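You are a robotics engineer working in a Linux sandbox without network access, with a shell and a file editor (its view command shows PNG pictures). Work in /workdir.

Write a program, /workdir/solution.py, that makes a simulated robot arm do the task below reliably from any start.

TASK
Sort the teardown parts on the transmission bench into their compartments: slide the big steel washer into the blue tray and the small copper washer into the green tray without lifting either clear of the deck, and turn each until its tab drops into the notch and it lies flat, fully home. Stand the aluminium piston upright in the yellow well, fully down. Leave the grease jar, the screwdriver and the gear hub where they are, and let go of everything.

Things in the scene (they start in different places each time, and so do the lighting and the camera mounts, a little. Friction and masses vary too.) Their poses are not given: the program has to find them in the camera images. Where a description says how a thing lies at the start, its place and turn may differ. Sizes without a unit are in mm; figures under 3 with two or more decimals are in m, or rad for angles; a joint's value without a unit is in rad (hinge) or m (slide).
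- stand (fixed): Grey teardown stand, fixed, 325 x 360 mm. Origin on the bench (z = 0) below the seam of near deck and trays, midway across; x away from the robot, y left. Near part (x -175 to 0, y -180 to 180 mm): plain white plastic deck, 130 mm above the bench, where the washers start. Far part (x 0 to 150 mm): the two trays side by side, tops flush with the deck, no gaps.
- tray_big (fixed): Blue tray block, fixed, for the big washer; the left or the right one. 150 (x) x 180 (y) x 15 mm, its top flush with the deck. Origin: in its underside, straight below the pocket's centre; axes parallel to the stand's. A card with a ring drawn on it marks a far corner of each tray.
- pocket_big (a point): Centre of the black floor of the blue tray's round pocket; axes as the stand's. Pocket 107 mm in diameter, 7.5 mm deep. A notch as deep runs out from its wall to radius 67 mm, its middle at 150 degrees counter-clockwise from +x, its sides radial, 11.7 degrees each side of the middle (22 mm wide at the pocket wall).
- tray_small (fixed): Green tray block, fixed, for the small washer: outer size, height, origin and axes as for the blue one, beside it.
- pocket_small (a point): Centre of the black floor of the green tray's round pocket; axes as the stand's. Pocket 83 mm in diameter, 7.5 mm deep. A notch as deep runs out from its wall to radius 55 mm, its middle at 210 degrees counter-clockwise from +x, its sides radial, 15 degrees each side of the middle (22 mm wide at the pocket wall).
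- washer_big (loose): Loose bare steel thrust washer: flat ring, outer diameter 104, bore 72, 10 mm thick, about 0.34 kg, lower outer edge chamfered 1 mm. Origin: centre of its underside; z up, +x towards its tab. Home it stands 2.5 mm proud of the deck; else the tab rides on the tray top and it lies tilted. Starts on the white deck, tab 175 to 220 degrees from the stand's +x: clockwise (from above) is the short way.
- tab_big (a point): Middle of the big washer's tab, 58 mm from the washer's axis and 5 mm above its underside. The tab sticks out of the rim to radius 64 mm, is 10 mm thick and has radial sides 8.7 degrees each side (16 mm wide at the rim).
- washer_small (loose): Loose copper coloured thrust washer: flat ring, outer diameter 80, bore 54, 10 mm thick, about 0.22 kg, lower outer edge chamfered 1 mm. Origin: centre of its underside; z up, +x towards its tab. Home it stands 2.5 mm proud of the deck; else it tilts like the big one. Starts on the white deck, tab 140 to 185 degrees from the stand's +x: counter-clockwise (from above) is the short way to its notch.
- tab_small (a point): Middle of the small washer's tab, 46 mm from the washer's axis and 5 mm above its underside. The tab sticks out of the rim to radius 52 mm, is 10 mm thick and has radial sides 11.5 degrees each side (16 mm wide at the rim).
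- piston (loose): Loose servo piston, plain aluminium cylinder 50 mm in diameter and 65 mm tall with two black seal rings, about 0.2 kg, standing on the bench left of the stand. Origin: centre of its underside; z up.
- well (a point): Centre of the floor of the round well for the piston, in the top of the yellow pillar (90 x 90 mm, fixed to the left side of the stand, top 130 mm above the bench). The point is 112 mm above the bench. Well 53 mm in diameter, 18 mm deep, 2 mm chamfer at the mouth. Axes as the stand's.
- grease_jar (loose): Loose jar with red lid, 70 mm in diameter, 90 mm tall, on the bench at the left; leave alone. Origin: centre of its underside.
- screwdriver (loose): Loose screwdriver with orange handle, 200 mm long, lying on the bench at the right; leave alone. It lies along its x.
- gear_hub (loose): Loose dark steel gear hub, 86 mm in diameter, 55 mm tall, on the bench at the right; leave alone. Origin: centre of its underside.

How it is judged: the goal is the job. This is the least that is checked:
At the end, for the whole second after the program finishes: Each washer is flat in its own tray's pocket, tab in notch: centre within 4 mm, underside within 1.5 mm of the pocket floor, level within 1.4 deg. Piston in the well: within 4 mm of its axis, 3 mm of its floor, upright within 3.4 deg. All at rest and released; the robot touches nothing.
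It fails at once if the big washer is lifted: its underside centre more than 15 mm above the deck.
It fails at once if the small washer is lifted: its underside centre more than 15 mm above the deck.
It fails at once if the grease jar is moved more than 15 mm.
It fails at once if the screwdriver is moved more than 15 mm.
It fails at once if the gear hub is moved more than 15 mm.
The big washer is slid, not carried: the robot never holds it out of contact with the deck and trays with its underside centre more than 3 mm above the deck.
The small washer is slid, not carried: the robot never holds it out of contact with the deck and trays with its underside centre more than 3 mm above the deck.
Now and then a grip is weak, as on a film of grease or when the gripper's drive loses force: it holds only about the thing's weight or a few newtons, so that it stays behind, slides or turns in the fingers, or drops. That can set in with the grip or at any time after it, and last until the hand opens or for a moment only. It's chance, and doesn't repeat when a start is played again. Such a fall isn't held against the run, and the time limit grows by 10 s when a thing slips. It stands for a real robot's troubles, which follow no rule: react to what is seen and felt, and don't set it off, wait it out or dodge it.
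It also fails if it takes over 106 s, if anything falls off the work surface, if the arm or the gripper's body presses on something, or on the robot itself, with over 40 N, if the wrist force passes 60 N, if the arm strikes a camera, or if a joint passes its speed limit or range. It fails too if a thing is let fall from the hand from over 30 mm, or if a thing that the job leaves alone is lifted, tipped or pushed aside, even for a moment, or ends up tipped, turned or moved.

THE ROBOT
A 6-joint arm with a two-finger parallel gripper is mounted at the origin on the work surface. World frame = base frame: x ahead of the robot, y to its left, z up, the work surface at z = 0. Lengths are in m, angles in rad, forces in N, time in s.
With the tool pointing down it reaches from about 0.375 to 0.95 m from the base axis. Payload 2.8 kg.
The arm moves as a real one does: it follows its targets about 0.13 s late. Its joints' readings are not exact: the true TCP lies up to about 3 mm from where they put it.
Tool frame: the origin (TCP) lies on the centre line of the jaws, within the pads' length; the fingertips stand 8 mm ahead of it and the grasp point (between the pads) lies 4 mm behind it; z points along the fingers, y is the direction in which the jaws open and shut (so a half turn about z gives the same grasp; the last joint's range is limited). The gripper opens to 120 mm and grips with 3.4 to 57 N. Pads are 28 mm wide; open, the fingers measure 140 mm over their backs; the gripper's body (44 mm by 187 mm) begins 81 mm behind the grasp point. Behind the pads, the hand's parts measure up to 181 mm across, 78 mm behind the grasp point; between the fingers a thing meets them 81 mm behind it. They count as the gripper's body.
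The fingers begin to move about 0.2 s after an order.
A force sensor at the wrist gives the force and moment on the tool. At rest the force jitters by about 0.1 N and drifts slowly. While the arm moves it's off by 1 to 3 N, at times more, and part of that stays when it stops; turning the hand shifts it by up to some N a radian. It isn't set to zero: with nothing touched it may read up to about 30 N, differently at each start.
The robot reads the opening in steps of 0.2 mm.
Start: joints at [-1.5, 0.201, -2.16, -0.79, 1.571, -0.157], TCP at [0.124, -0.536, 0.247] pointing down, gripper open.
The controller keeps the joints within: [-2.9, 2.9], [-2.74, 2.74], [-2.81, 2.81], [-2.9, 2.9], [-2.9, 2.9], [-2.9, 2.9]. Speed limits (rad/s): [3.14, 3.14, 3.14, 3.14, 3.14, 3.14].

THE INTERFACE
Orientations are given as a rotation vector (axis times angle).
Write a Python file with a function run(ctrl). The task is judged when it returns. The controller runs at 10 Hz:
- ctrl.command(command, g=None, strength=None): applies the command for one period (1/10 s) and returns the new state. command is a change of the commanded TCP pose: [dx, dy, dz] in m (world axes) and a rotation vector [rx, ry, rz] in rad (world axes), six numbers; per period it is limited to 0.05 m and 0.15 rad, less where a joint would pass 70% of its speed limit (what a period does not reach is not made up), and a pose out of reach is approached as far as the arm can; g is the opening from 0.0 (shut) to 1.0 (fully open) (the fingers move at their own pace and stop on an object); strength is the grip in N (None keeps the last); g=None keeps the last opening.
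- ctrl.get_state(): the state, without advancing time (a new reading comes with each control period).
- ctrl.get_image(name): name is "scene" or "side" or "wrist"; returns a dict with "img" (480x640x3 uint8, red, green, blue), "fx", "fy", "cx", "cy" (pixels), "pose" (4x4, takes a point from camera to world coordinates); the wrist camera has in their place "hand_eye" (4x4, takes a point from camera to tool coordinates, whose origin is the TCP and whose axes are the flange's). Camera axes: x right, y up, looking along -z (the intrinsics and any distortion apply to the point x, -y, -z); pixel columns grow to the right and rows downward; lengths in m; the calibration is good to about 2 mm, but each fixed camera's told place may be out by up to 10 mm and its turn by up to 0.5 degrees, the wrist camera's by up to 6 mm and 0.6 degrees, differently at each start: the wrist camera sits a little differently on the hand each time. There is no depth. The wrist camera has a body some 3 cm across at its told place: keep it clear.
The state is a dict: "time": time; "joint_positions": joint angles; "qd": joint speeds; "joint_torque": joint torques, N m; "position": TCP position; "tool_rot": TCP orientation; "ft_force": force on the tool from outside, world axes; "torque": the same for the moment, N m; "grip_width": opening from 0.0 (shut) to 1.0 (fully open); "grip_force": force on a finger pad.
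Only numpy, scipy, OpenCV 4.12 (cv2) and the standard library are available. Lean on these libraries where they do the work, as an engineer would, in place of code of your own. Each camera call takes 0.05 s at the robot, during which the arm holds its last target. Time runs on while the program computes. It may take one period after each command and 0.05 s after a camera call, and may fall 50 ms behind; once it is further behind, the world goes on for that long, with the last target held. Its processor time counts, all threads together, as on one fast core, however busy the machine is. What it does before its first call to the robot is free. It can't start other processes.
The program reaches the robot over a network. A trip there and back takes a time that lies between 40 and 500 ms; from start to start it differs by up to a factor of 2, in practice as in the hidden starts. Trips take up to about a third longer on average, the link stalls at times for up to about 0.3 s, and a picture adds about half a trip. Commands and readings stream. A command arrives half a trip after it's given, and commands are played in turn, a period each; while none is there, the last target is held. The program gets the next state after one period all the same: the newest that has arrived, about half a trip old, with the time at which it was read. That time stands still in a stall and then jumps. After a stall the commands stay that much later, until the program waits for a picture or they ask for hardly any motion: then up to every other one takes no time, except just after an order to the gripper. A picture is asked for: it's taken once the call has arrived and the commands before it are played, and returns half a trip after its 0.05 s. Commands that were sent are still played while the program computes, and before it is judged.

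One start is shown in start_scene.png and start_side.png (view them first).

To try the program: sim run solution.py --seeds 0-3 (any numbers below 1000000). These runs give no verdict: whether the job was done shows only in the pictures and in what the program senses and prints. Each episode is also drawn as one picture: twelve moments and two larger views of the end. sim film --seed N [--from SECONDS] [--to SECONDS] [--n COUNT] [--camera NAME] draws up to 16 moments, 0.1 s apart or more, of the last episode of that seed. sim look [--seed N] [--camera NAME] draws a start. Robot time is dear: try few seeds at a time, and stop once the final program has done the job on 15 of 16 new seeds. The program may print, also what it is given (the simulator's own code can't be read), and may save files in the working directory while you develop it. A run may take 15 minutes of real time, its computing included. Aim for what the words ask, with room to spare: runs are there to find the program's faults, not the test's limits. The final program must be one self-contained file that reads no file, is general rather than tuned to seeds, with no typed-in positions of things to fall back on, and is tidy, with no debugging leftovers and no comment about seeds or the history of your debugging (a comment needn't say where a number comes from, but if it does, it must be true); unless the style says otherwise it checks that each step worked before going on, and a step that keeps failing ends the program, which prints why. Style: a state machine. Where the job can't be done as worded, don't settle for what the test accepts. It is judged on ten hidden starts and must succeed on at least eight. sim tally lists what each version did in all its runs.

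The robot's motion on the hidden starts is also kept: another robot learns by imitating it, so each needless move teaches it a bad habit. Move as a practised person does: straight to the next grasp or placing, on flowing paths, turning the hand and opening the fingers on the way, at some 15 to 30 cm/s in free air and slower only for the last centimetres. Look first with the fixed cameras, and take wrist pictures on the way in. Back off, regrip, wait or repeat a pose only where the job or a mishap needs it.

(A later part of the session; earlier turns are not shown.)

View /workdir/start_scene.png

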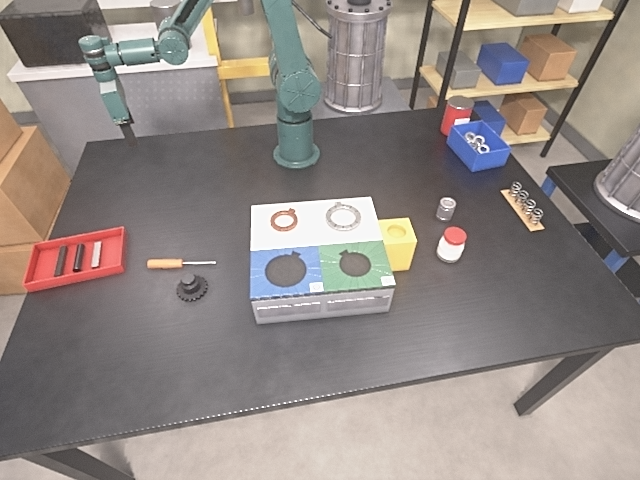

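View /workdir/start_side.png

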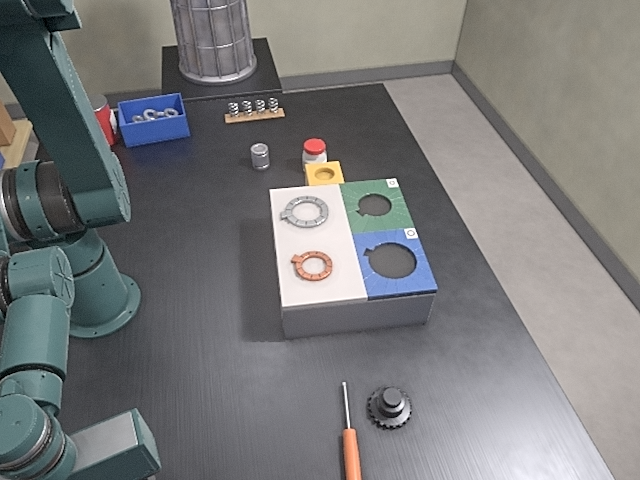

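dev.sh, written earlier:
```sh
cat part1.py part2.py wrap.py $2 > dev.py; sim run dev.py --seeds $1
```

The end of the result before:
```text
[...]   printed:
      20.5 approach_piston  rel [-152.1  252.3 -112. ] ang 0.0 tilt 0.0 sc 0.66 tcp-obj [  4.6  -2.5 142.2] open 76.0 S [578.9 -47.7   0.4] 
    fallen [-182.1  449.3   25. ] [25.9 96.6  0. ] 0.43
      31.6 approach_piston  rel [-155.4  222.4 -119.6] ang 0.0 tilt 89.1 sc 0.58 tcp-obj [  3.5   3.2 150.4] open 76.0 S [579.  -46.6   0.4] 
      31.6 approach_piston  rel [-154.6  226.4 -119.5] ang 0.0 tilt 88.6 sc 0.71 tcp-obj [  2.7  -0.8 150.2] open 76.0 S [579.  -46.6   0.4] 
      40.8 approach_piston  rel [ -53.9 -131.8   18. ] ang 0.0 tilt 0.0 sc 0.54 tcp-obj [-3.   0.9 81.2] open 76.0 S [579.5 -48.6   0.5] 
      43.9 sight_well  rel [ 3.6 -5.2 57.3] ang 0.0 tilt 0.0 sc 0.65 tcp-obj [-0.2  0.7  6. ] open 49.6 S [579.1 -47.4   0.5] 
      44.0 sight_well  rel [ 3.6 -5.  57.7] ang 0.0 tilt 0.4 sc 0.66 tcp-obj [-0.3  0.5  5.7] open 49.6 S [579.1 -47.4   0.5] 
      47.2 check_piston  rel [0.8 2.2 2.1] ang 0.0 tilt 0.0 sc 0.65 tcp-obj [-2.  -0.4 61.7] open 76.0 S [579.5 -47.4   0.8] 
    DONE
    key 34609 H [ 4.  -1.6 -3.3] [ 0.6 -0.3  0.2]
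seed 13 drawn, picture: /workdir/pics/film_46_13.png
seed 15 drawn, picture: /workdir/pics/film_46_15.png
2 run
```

```bash
cd /workdir && cat part1.py
```

```bash
cd /workdir && cat part2.py
```

```bash
cd /workdir && cat wrap.py dev.sh t7.py t6.py mish.py topple.py; ls; sim tally
```

```text
"""Sort the teardown parts: slide two tabbed washers into their pockets, stand a piston in its well.

Seeing: the known outlines of the stand, the parts and the fingers are fitted to the edges in the
pictures. Each picture refines one estimate of the stand's pose and of the cameras' mounting
errors, and the parts are measured in the stand's frame.

Doing: a state machine (class Job). A washer is towed by the fingers standing loosely in its bore,
so that it cannot be lifted, until it tips into its pocket. There the fingers spread to grip the
bore and turn it until the tab drops. The piston is gripped from above and lowered into the well.

Lengths are in m, angles in rad, forces in N.
"""
from collections import Counter
from dataclasses import dataclass

import cv2
import numpy as np
from scipy.interpolate import BPoly
from scipy.spatial.transform import Rotation

cv2.setNumThreads(1)
MM = 1e-3
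DEG = np.pi / 180
UP = np.array([0.0, 0.0, 1.0])
PISTON_STEP = 4 * MM
OUT_OF_SIGHT = (0.0, 0.0, 10.0)
THINNEST_LINE = 0.0026       # as an angle; about a pixel

# The stand, in its own frame.
DECK_Z = 0.130
DECK_NEAR, TRAY_FAR, HALF_WIDTH = -0.175, 0.150, 0.180
POCKET_DEPTH = 7.5 * MM
STAND_BOX = (DECK_NEAR, -HALF_WIDTH, 0.0), (TRAY_FAR, HALF_WIDTH, DECK_Z)
PILLAR_HALF = 0.045
WELL_MOUTH_RADIUS, WELL_FLOOR_Z = 0.0285, 0.112

# The parts. The marks on a washer and the dish in the piston's top were measured in pictures.
WASHER_THICKNESS = 0.010
MARK_COUNT, MARK_WIDTH, MARK_INSET = 12, 2 * MM, 0.15
MARK_PITCH = 2 * np.pi / MARK_COUNT
PISTON_RADIUS, PISTON_HEIGHT = 0.025, 0.065
PISTON_ROUNDING, DISH_RADIUS = 1 * MM, 0.016
SEAL_HEIGHTS, SEAL_WIDTH = (0.023, -0.0187), 2.8 * MM      # from the piston's middle
JAR_RADIUS, JAR_HEIGHT = 0.035, 0.090

# The robot.
PERIOD = 0.1
START_TCP = (0.124, -0.536, 0.247)
MAX_OPENING = 0.120
FINGERTIP = 0.008
FINGER_HALF_WIDTH, FINGER_THICKNESS, FINGER_LENGTH = 0.014, 0.010, 0.090
HAND_HALF_SIZE = (0.022, 0.094)
GRASP_POINT = -0.004


@dataclass(frozen=True)
class Washer:
    name: str
    radius: float
    bore: float
    tab_radius: float
    tab_half_angle: float
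    pocket_radius: float
    notch_radius: float
    notch_half_angle: float
    notch_angle: float
    start_angles: tuple


BIG = Washer("big washer", 0.052, 0.036, 0.064, 8.7 * DEG, 0.0535, 0.067, 11.7 * DEG, 150 * DEG,
             (175 * DEG, 220 * DEG))
SMALL = Washer("small washer", 0.040, 0.027, 0.052, 11.5 * DEG, 0.0415, 0.055, 15 * DEG, 210 * DEG,
               (140 * DEG, 185 * DEG))


class Failure(Exception):
    """The job cannot go on; the message says why."""


# ---------------------------------------------------------------------------------- geometry

def wrap(angle):
    return (angle + np.pi) % (2 * np.pi) - np.pi


def heading(angle):
    """Horizontal unit vector(s) at the given angle(s)."""
    angle = np.asarray(angle, float)
    return np.stack([np.cos(angle), np.sin(angle), np.zeros_like(angle)], -1)


def transform(position, rotvec=(0.0, 0.0, 0.0)):
    matrix = np.eye(4)
    matrix[:3, :3] = cv2.Rodrigues(np.array(rotvec, float))[0]
    matrix[:3, 3] = position
    return matrix


def apply(matrix, points):
    points = np.asarray(points, float)
    return (points.reshape(-1, 3) @ matrix[:3, :3].T + matrix[:3, 3]).reshape(points.shape)


def grid(*axes):
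    return np.stack(np.meshgrid(*axes, indexing="ij"), -1).reshape(-1, len(axes))


def span(reach, step):
    count = round(reach / step)
    return np.arange(-count, count + 1) * step


def around(centre, reach, step, heights=(0.0,)):
    return centre + grid(span(reach, step), span(reach, step), heights)


def tipped(tilt, towards):
    """Unit vector(s) tipped from the vertical by `tilt` in the direction `towards`."""
    tilt = np.asarray(tilt)[..., None]
    return np.sin(tilt) * heading(towards) + np.cos(tilt) * UP


def drum(centre, radius, height):
    """Points on both rims of an upright cylinder that stands on `centre`."""
    rim = centre + radius * heading(np.linspace(0, 2 * np.pi, 24, endpoint=False))
    return np.vstack([rim, rim + height * UP])


def box_distance(points, low, high):
    return np.linalg.norm(np.maximum(np.maximum(np.subtract(low, points), points - high), 0), axis=-1)


def pillar_box(well):
    return (*(well[:2] - PILLAR_HALF), 0.0), (*(well[:2] + PILLAR_HALF), DECK_Z)


def poses_in_well(well):
    """Middles and axes with which the piston may stand or lean in the well."""
    tilt, towards, along, rise = grid(np.arange(0, 80, 10) * DEG, np.arange(16) * np.pi / 8, span(0.012, 6 * MM),
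                                      np.arange(0, 0.02, 6 * MM)).T
    axes = tipped(tilt, towards)
    foot = well + along[:, None] * heading(towards) + (PISTON_RADIUS * np.sin(tilt) + rise)[:, None] * UP
    return foot + PISTON_HEIGHT / 2 * axes, axes


# An outline is an array (n, 2, 3) of short straight pieces of edge.

def polyline(corners, step):
    pieces = []
    for a, b in zip(np.array(corners[:-1], float), np.array(corners[1:], float)):
        points = np.linspace(a, b, max(1, round(np.linalg.norm(b - a) / step)) + 1)
        pieces.append(np.stack([points[:-1], points[1:]], 1))
    return np.concatenate(pieces)


def arc(radius, step, gap=0.0):
    """A circle about the origin, without the part within the angle `gap` of +x."""
    angles = np.linspace(gap, 2 * np.pi - gap, round(2 * np.pi * radius / step) + 1)
    angles = (angles[1:] + angles[:-1]) / 2
    middle, along = radius * heading(angles), step / 2 * heading(angles + np.pi / 2)
    return np.stack([middle - along, middle + along], 1)


def key_outline(inner, outer, half_angle, step):
    """The sides and the end of a tab or a notch that points along +x."""
    right, left = heading(-half_angle), heading(half_angle)
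    return polyline([inner * right, outer * right, outer * left, inner * left], step)


def rims_outline(washer, step):
    return np.concatenate([arc(washer.radius, step), arc(washer.bore, step)]) + WASHER_THICKNESS * UP


def marks_outline(washer):
    """The edges of the dark marks on a washer's top face, in its own frame, counter-clockwise round each."""
    inset = MARK_INSET * (washer.radius - washer.bore)
    inner, outer, half = washer.bore + inset, washer.radius - inset, MARK_WIDTH / 2
    mark = polyline([(inner, -half, 0), (outer, -half, 0), (outer, half, 0), (inner, half, 0), (inner, -half, 0)], 3 * MM)
    return np.concatenate(turned(mark, (np.arange(MARK_COUNT) + 0.5) * MARK_PITCH)) + WASHER_THICKNESS * UP


def tab_outline(washer):
    return key_outline(washer.radius, washer.tab_radius, washer.tab_half_angle, 2 * MM) + WASHER_THICKNESS * UP


def turned(outline, angles):
    """Copies of an outline, turned about z by each of the angles."""
    return np.array([apply(transform((0, 0, 0), angle * UP), outline) for angle in angles])


def stand_outline(pockets):
    """The edges of the deck and the trays, in the stand's frame."""
    near, far, half = DECK_NEAR, TRAY_FAR, HALF_WIDTH
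    rim = [(near, -half, 0), (far, -half, 0), (far, half, 0), (near, half, 0), (near, -half, 0)]
    parts = [polyline(rim, 8 * MM), polyline([(0, -half, 0), (0, half, 0)], 8 * MM),
             polyline([(0, 0, 0), (far, 0, 0)], 8 * MM)]
    for washer, centre in pockets.items():
        pocket = np.concatenate([arc(washer.pocket_radius, 6 * MM, washer.notch_half_angle),
                                 key_outline(washer.pocket_radius, washer.notch_radius, washer.notch_half_angle, 3 * MM)])
        parts.append(apply(transform((*centre[:2], 0), washer.notch_angle * UP), pocket))
    return np.concatenate(parts) + DECK_Z * UP


def pillar_outline():
    """The edges of the pillar's top, about the well's axis."""
    h = PILLAR_HALF
    square = polyline([(-h, -h, 0), (-h, h, 0), (h, h, 0), (h, -h, 0)], 5 * MM)
    return np.concatenate([square, arc(WELL_MOUTH_RADIUS, 10 * MM)]) + DECK_Z * UP


def finger_outline(opening):
    """The backs and tips of the fingers on the camera's side, in the tool frame."""
    parts = []
    for side in (-1, 1):
        x, back = FINGER_HALF_WIDTH, side * (opening / 2 + FINGER_THICKNESS)
        parts.append(polyline([(x, back, -0.055), (x, back, FINGERTIP)], 3 * MM))
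        parts.append(polyline([(x, back - side * MM, FINGERTIP), (x, back - side * 6 * MM, FINGERTIP)], MM / 2))
    return np.concatenate(parts)


def seal_outline(step):
    """The edges of a seal about the origin that face +x, each with the dark on its left."""
    front = arc(PISTON_RADIUS, 1.5 * step, gap=120 * DEG) * (-1, -1, 1)
    return np.concatenate([front - SEAL_WIDTH / 2 * UP, front[:, ::-1] + SEAL_WIDTH / 2 * UP])


def piston_outline(middles, axes, eye, step=PISTON_STEP):
    """Outlines (m, n, 2, 3) of pistons with the given middles and axes, as seen from `eye`.

    The two seals come first, the dish in the top last. Pieces that face away from the eye are put out of
    sight, and so are seals that would look too thin to make out.
    """
    middles, axes = np.broadcast_arrays(np.atleast_2d(middles), np.atleast_2d(axes))
    sight = eye - middles
    nearer = axes * np.where(np.sum(sight * axes, 1, keepdims=True) < 0, -1, 1)
    across = np.cross(nearer, sight)
    across /= np.linalg.norm(across, axis=1, keepdims=True)
    frame = np.stack([np.cross(across, nearer), across, nearer], 1)
    rim, half = PISTON_RADIUS - PISTON_ROUNDING / 2, PISTON_HEIGHT / 2 - PISTON_ROUNDING
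    seal, near_rim = seal_outline(step), arc(rim, step) + half * UP
    far_rim = arc(rim, 1.5 * step, gap=100 * DEG) * (-1, -1, 1) - half * UP
    sides = np.concatenate([polyline([(0, y, -half), (0, y, half)], 1.5 * step) for y in (-PISTON_RADIUS, PISTON_RADIUS)])
    dish = arc(DISH_RADIUS, step) + PISTON_HEIGHT / 2 * UP
    local = np.concatenate([seal, seal, far_rim, sides, near_rim, dish])
    heights = np.r_[np.repeat(SEAL_HEIGHTS, len(seal)), np.zeros(len(local) - 2 * len(seal))]
    outlines = (local.reshape(-1, 3) @ frame).reshape(len(middles), -1, 2, 3)
    outlines += (middles[:, None] + heights[:, None] * axes[:, None])[:, :, None]

    facing = np.r_[local[:2 * len(seal) + len(far_rim), :, 0].mean(1) / PISTON_RADIUS, np.full(len(sides), 0.8)]
    off_axis = np.sum(sight * frame[:, 0], 1, keepdims=True)
    distance = np.linalg.norm(sight, axis=1, keepdims=True)
    squareness = (off_axis * facing - PISTON_RADIUS) / distance
    least = np.where(heights[:len(facing)] != 0, THINNEST_LINE * distance / SEAL_WIDTH, 0.03)
    outlines[:, :len(facing)][squareness < least] = OUT_OF_SIGHT
    outlines[np.sum(sight * axes, 1) < distance[:, 0] / 2, -len(dish):] = OUT_OF_SIGHT
    return outlines


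# ------------------------------------------------------------------------------------ seeing

class View:
    """One picture. `mount` is the camera's told pose; `to_camera` takes points from the stand's frame."""

    def __init__(self, shot, mount, slot):
        self.shot, self.mount, self.slot = shot, mount, slot
        self.to_camera = None
        self.image = cv2.GaussianBlur(shot["img"].astype(np.float32), (0, 0), 0.8)
        self.hidden = np.zeros(self.image.shape[:2], np.uint8)
        gx, gy = (cv2.Sobel(self.image, -1, dx, 1 - dx, scale=1 / 8) for dx in (1, 0))
        mean = np.full((1, 3), 1 / 3)
        cos2, sin2 = cv2.transform(gx * gx - gy * gy, mean), cv2.transform(2 * gx * gy, mean)
        scale = 1 / (cv2.magnitude(cos2, sin2) + 25)
        self.directions = cv2.merge([cos2 * scale, sin2 * scale])

    @property
    def eye(self):
        return np.linalg.inv(self.to_camera)[:3, 3]

    def pixels(self, points):
        """Image positions of points in camera coordinates."""
        shot, depth = self.shot, np.maximum(-points[..., 2], 0.01)
        return np.stack([shot["cx"] + shot["fx"] * points[..., 0] / depth,
                         shot["cy"] - shot["fy"] * points[..., 1] / depth], -1)

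    def colours(self, points):
        """The colours at an array (m, n, 3) of points in camera coordinates."""
        return cv2.remap(self.image, self.pixels(points).astype(np.float32), None, cv2.INTER_LINEAR,
                         borderMode=cv2.BORDER_REPLICATE)

    def hide(self, points, margin=4):
        """Leave out the part of the picture that a convex body (camera coordinates) covers."""
        hull = cv2.convexHull(self.pixels(points).round().astype(np.int32))
        cv2.fillConvexPoly(self.hidden, hull, 1)
        cv2.polylines(self.hidden, [hull], True, 1, 2 * margin)

    def trace(self, outline):
        """Image position, unit normal and visibility of each piece of an outline (camera coordinates)."""
        ends = self.pixels(outline)
        middle, along = (ends[..., 0, :] + ends[..., 1, :]) / 2, ends[..., 1, :] - ends[..., 0, :]
        normal = along[..., ::-1] * np.float32([1, -1]) / (np.hypot(along[..., 0], along[..., 1])[..., None] + 1e-9)
        visible = cv2.remap(self.hidden, np.atleast_3d(middle.T).T.astype(np.float32), None, cv2.INTER_NEAREST,
                            borderMode=cv2.BORDER_CONSTANT, borderValue=1) == 0
        return middle, normal, visible.reshape(middle.shape[:-1])

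    def agreement(self, outlines, blur=0.0):
        """For each outline, the summed agreement (at most 1 a piece) with the picture's edges, and the
        number of its pieces in sight."""
        middle, normal, visible = self.trace(outlines)
        directions = cv2.GaussianBlur(self.directions, (0, 0), blur) if blur else self.directions
        found = cv2.remap(directions, middle.astype(np.float32), None, cv2.INTER_LINEAR)
        nx, ny = normal[..., 0], normal[..., 1]
        score = found[..., 0] * (nx * nx - ny * ny) + found[..., 1] * 2 * nx * ny
        return (score * visible).sum(-1), visible.sum(-1)

    def snap(self, outline, reach, dark_left=0):
        """The image edge across each piece within `reach` pixels: its position, normal and weight.
        The first `dark_left` pieces take only edges that are darker on their left."""
        middle, normal, visible = self.trace(outline)
        offsets = span(reach + 1, 0.5)
        samples = (middle[:, None] + offsets[:, None] * normal[:, None]).astype(np.float32)
        profile = cv2.remap(self.image, samples, None, cv2.INTER_LINEAR, borderMode=cv2.BORDER_REPLICATE)
        rise = profile[:, 2:] - profile[:, :-2]
        slope = np.sqrt(np.mean(rise ** 2, -1))
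        slope[:dark_left] *= rise[:dark_left].sum(-1) < 0
        before, here, after = slope[:, :-2], slope[:, 1:-1], slope[:, 2:]
        offsets = offsets[2:-2]
        peaks = np.sqrt(here) * (here >= before) * (here > after) * np.exp(-0.5 * (offsets / reach) ** 2)
        best = np.arange(len(peaks)), peaks.argmax(1)
        before, here, after = before[best], here[best], after[best]
        shift = offsets[best[1]] + 0.25 * (after - before) / np.maximum(2 * here - before - after, 1e-3)
        weight = visible * (peaks[best] > 0) * here ** 2 / (here ** 2 + 36)
        return middle + np.clip(shift, -reach, reach)[:, None] * normal, normal, weight
< truncated lines 333-443 >
...ems()]
        for view in views:
            view.to_camera = self.stand_to_camera(view, self.x)
        return views

    @staticmethod
    def plan_view(view, to_camera, xs, ys, z):
        """The picture redrawn as the plane at height z looks from above: rows along x, columns along y."""
        return view.colours(apply(to_camera, grid(xs, ys, [z])).reshape(len(xs), len(ys), 3))

    def stand_picture(self, pockets, yaw, step, reach):
        """How the top of the stand looks from above."""
        axis = span(reach, step)
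        points = apply(transform((0, 0, 0), -yaw * UP), grid(axis, axis, [0.0]))
        x, y = points[:, 0], points[:, 1]
        picture = np.full((len(points), 3), self.COLOURS["bench"], np.float32)
        top = (x > DECK_NEAR) & (x < TRAY_FAR) & (abs(y) < HALF_WIDTH)
        picture[top] = self.COLOURS["deck"]
        for washer, centre in pockets.items():
            picture[top & (x > 0) & (y * centre[1] >= 0)] = self.COLOURS[washer]
            picture[np.hypot(x - centre[0], y - centre[1]) < washer.pocket_radius] = self.COLOURS["pocket"]
        return picture.reshape(len(axis), len(axis), 3)

    def find_stand(self, views):
        """Search the robot's reach for the stand, tell which tray is which, and find the pillar."""
        self.first_views = views
        step, reach = 8 * MM, 0.216
        xs, ys = np.arange(0.15, 1.1, step), span(0.6, step)
        plan = sum(self.plan_view(view, np.linalg.inv(view.mount), xs, ys, DECK_Z) for view in views)
        trials = []
        for side in (-1, 1):
            pockets = {washer: np.array([TRAY_FAR / 2, sign * HALF_WIDTH / 2, DECK_Z - POCKET_DEPTH])
                       for washer, sign in ((BIG, side), (SMALL, -side))}
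            for yaw in span(28 * DEG, 4 * DEG):
                match = cv2.matchTemplate(plan, self.stand_picture(pockets, yaw, step, reach), cv2.TM_CCOEFF_NORMED)
                _, score, _, (column, row) = cv2.minMaxLoc(match)
                trials.append((score, xs[row] + reach, ys[column] + reach, yaw, pockets))
        _, self.x[0], self.x[1], self.x[5], self.pockets = max(trials, key=lambda trial: trial[0])
        self.outline = stand_outline(self.pockets)
        if not all([self.fit_stand(view, 0.024, pillar=False) for view in views]):
            return False
        for view in views:
            view.to_camera = self.stand_to_camera(view, self.x)
        places = grid(np.arange(DECK_NEAR, TRAY_FAR, 2 * MM), [HALF_WIDTH + PILLAR_HALF], [0.0])
        score = scan(views, lambda _: self.pillar + places[:, None, None])
        self.x[self.WELL] = places[score.argmax(), 0]
        self.pillar_score = score.max()
        return score.max() > 0.25

    def find_ring(self, views, xs, ys, z, radii, colourfulness):
        """Where a ring at height z best covers a colour, and the share of it that has the colour."""
        step = xs[1] - xs[0]
        amount = sum(np.clip(colourfulness(*cv2.split(self.plan_view(view, view.to_camera, xs, ys, z))), 0, 1)
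                     for view in views) / len(views)
        axis = span(radii[1], step)
        distance = np.hypot(axis, axis[:, None])
        ring = ((distance >= radii[0]) & (distance <= radii[1])).astype(np.float32)
        share = cv2.filter2D(amount, -1, ring / ring.sum(), borderType=cv2.BORDER_CONSTANT)
        _, score, _, (column, row) = cv2.minMaxLoc(share)
        return np.array([xs[row], ys[column]]), score

    def find_washers(self, views):
        """Search the white deck: for the small washer by its colour, then for the big one by its rims."""
        small, _ = self.find_ring(views, np.arange(DECK_NEAR, 0, 2 * MM), span(HALF_WIDTH, 2 * MM),
                                  DECK_Z + WASHER_THICKNESS, (SMALL.bore, SMALL.radius),
                                  lambda red, green, blue: (red - blue) / 60)
        places = grid(np.arange(DECK_NEAR + BIG.bore, -BIG.bore / 2, 4 * MM), span(HALF_WIDTH - BIG.bore, 4 * MM), [DECK_Z])
        big, _ = self.place_rims(views, BIG, places[np.linalg.norm(places[:, :2] - small, axis=1) > BIG.radius + SMALL.radius])
        found = {}
        for washer, place in ((BIG, big), (SMALL, np.r_[small, DECK_Z])):
            place, score = self.place_rims(views, washer, around(place, 3 * MM, MM))
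            angle = self.best_turn(views, tab_outline(washer), place, np.arange(*washer.start_angles, DEG))
            found[washer] = Sighting(place, UP, angle, score)
        return found

    @staticmethod
    def place_rims(views, washer, places):
        """The best of the places for a washer's rims, and its score."""
        rims = rims_outline(washer, 10 * MM)
        score = scan(views, lambda _: rims + places[:, None, None], 0.7)
        return places[score.argmax()], score.max()

    @staticmethod
    def best_turn(views, outline, place, angles):
        outlines = turned(outline, angles) + place
        return angles[scan(views, lambda _: outlines).argmax()]

    def find_jar(self, views):
        """The centre of the jar's underside, from its red lid left of the stand; None if it is not seen."""
        place, share = self.find_ring(views, span(0.35, 3 * MM), np.arange(HALF_WIDTH, 0.65, 3 * MM), JAR_HEIGHT,
                                      (0, JAR_RADIUS), lambda red, green, blue: (red - green - 2 * abs(green - blue)) / 40)
        return np.r_[place, 0.0] if share > 0.35 else None

    def hide_stand(self, view):
        """Leave out what the stand and the pillar cover, to look for things on the bench."""
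        for low, high in (STAND_BOX, pillar_box(self.well)):
            view.hide(apply(view.to_camera, grid(*zip((*low[:2], DECK_Z / 2), high))), 1)

    def find_piston(self, views, jar):
        """Search the bench left of the stand for the standing piston."""
        for view in views:
            self.hide_stand(view)
            if jar is not None:
                view.hide(apply(view.to_camera, drum(jar + 0.05 * UP, JAR_RADIUS, JAR_HEIGHT - 0.05)), 2)
        places = grid(np.arange(-0.42, 0.25, 6 * MM), np.arange(HALF_WIDTH + PISTON_RADIUS, 0.65, 6 * MM), [PISTON_HEIGHT / 2])
        top = arc(PISTON_RADIUS, 13 * MM) + PISTON_HEIGHT / 2 * UP
        score = scan(views, lambda _: top + places[:, None, None], 0.8)
        places = (places[np.argsort(score)[-40:], None] + grid(span(2 * MM, 2 * MM), span(2 * MM, 2 * MM), [0.0])).reshape(-1, 3)
        score = scan(views, lambda view: piston_outline(places, UP, view.eye))
        self.first_piston = places[score.argmax()]
        return Sighting(self.first_piston, UP, score=score.max())

    def find_fallen_piston(self, wrist, near, others):
        """Search around a place for the piston: in the well, or standing or lying on the stand or the bench.

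        Only spots that look different from the start, or that are close to that place, are tried.
        `others` are the bodies of things that are not to be taken for it.
        """
        views = self.fixed_views()
        changes = [cv2.blur((cv2.absdiff(view.image, first.image).max(2) > 18).astype(np.float32), (7, 7))
                   for view, first in zip(views, self.first_views)]
        for view, first in zip(views, self.first_views):
            view.to_camera = first.to_camera
        for view in views + [wrist]:
            for body in others:
                view.hide(apply(view.to_camera, body), 1)

        def best_of(middles, axes):
            middles, axes = np.broadcast_arrays(middles, axes)
            changed = np.max([cv2.remap(change, view.pixels(apply(view.to_camera, middles))[None].astype(np.float32), None,
                                        cv2.INTER_LINEAR)[0] for view, change in zip(views, changes)], 0) > 0.35
            likely = changed | (np.linalg.norm(middles - self.first_piston, axis=1) < 0.015)
            if not likely.any():
                return Sighting(near, UP)
            middles, axes = middles[likely], axes[likely]
            rough = scan(views + [wrist], lambda view: piston_outline(middles, axes, view.eye, 12 * MM), 1.2).argsort()[-8:]
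            shifts = around(0.0, 4 * MM, 2 * MM)
            middles, axes = (middles[rough, None] + shifts).reshape(-1, 3), np.repeat(axes[rough], len(shifts), 0)
            score = scan(views + [wrist], lambda view: piston_outline(middles, axes, view.eye, 6 * MM), 0.7)
            return Sighting(middles[score.argmax()], axes[score.argmax()], score=score.max())

        spots = around(near * (1, 1, 0), 0.32, 8 * MM)
        gap = np.minimum(box_distance(spots, *STAND_BOX), box_distance(spots, *pillar_box(self.well)))
        lies = [(PISTON_HEIGHT / 2, UP)] + [(PISTON_RADIUS, axis) for axis in heading(np.arange(12) * np.pi / 12)]
        found = [best_of(*poses_in_well(self.well))]
        found += [best_of(spots[gap == 0] + (DECK_Z + height) * UP, axis) for height, axis in lies]
        for view in views + [wrist]:
            self.hide_stand(view)
        found += [best_of(spots[gap > 0.02] + height * UP, axis) for height, axis in lies]
        self.found = found
        return max(found, key=lambda sighting: sighting.score)

    # Wrist camera.

    def wrist_view(self, bodies=()):
        """Take a wrist picture and refine the estimate. `bodies` (stand's frame) may cover the stand's edges."""
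        shot = self.ctrl.get_image("wrist")
        state = self.ctrl.get_state()
        tool = transform(state["position"], state["tool_rot"])
        opening = state["grip_width"] * MAX_OPENING
        view = View(shot, tool @ shot["hand_eye"], self.SLOTS["wrist"])

        def tool_to_camera(x):
            error = x[view.slot]
            return np.linalg.inv(shot["hand_eye"] @ transform(error[:3], error[3:]))

        fingers, start = finger_outline(opening), self.x.copy()
        first = not self.hand_seen
        if first:
            shifts = grid(span(8 * MM, MM / 2), span(8 * MM, MM / 2), [0.0])
            score, _ = view.agreement(apply(tool_to_camera(start), fingers) - shifts[:, None, None], 1.0)
            start[view.slot][:3] += shifts[score.argmax()]
        self.x, self.covariance = fit(view, lambda x: apply(tool_to_camera(x), fingers), self.x, self.covariance,
                                      start, np.r_[view.slot], (3, 2, 2) if first else (2,))
        self.hand_seen = True

        # The arm's own errors differ from pose to pose, as if the stand moved a little.
        self.covariance[self.STAND, self.STAND] += np.diag(np.square([MM, MM, 0.4 * MM] + [0.1 * DEG] * 3))
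        across = (-FINGER_HALF_WIDTH, FINGER_HALF_WIDTH)
        hand = [grid((-0.06, HAND_HALF_SIZE[0]), (-0.1, 0.1), [-0.093])]
        for side in (-1, 1):
            hand.append(grid(across, side * (opening / 2 + np.array([0, FINGER_THICKNESS])), (FINGERTIP, -0.08)))
            hand.append(grid(across, (side * opening / 2, side * 0.1), (-0.076, -0.09)))
        for part in hand:
            view.hide(apply(tool_to_camera(self.x), part))
        behind_hand = view.hidden.copy()
        for body in bodies:
            view.hide(apply(self.stand_to_camera(view, self.x), body))
        self.fit_stand(view, 0.02 if first else 0.006)
        view.hidden, view.state = behind_hand, state
        view.tcp = apply(np.linalg.inv(self.stand), tool[:3, 3])
        return view

    def measure_washer(self, view, washer, expected, reach, level):
        """A washer's pose from a wrist picture; `level` if it is known to lie on the deck.

        The marks give its angle up to their pitch; the tab's edges and colour tell which of those it is.
        """
        marks = marks_outline(washer)
        face = np.concatenate([marks, rims_outline(washer, 12 * MM)])

        def to_camera(x):
            return view.to_camera @ transform(x[:3], (x[3], x[4], 0)) @ transform((0, 0, 0), x[5] * UP)

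        flat = np.zeros(2)
        on_tab = POCKET_DEPTH / (2 * washer.radius) * heading(expected.angle - np.pi / 2)[:2]
        lies = [(0.0, flat)] + ([] if level else [(POCKET_DEPTH / 2, on_tab), (POCKET_DEPTH, flat)])
        spread = [0.01, 0.01] + ([0.2 * MM, 0.1 * DEG, 0.1 * DEG] if level else [5 * MM, 4 * DEG, 4 * DEG]) + [0.2]
        fits = []
        for depth, tilt in lies:
            place, _ = self.place_rims([view], washer, around(np.r_[expected.position[:2], DECK_Z - depth], reach, 1.5 * MM))
            x = np.r_[place, tilt, self.best_turn([view], marks, place, expected.angle + span(MARK_PITCH / 2, 1.5 * DEG))]
            x, _ = fit(view, lambda x: apply(to_camera(x), face), x, np.diag(np.square(spread)), x, range(6),
                       (6, 4, 2.5, 2), dark_left=len(marks))
            total, seen = view.agreement(apply(to_camera(x), face)[None])
            fits.append((total[0] / max(seen[0], len(face) / 2), x))
        score, x = max(fits, key=lambda fitted: fitted[0])

        turns = wrap(np.arange(MARK_COUNT) * MARK_PITCH)
        tabs = turned(tab_outline(washer), turns)
        edges, in_sight = view.agreement(apply(to_camera(x), tabs), 1.0)
        radii = np.array([washer.bore + washer.radius, washer.radius + washer.tab_radius]) / 2
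        ring_colour, tab_colour = view.colours(apply(to_camera(x), radii[:, None, None] * heading(turns) + WASHER_THICKNESS * UP))
        alike = np.exp(-np.linalg.norm(tab_colour - ring_colour, axis=1) / 80)
        evidence = (edges + (alike - 0.7) * in_sight) / tabs.shape[1] - 0.1 * abs(turns)
        view.last = apply(to_camera(x), np.concatenate([face, tabs[evidence.argmax()]])); view.evidence = evidence; view.fits = fits
        return Sighting(x[:3], transform(x[:3], (x[3], x[4], 0))[:3, 2], x[5] + turns[evidence.argmax()], score)

    def measure_piston(self, view, places, axes=UP, height_spread=0.3 * MM, tilt_spread=0.1 * DEG):
        """The piston's pose from a wrist picture: the best of the candidates for its middle and axis, refined."""
        places, axes = np.broadcast_arrays(places, axes)
        rough = scan([view], lambda _: piston_outline(places, axes, view.eye, 8 * MM), 1.0)
        spread = np.diag(np.square([0.01, 0.01, height_spread] + [tilt_spread] * 3))
        seals = 2 * len(seal_outline(PISTON_STEP))
        dish = len(arc(DISH_RADIUS, PISTON_STEP))       # too soft an edge to measure by
        found = []
        for best in np.argsort(rough)[-3:]:
            outline = piston_outline(places[best], axes[best], view.eye)[0, :-dish] - places[best]
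            start = np.r_[places[best], 0, 0, 0]
            x, _ = fit(view, lambda x: apply(view.to_camera @ transform(x[:3], x[3:]), outline), start, spread, start,
                       range(6), (4, 3, 2, 2), dark_left=seals)
            axis = transform(x[:3], x[3:])[:3, :3] @ axes[best]
            found.append(Sighting(x[:3], axis, score=scan([view], lambda _: piston_outline(x[:3], axis, view.eye))[0]))
        seen = max(found, key=lambda sighting: sighting.score)
        view.last = apply(view.to_camera, piston_outline(seen.position, seen.axis, view.eye)[0])
        return seen
```

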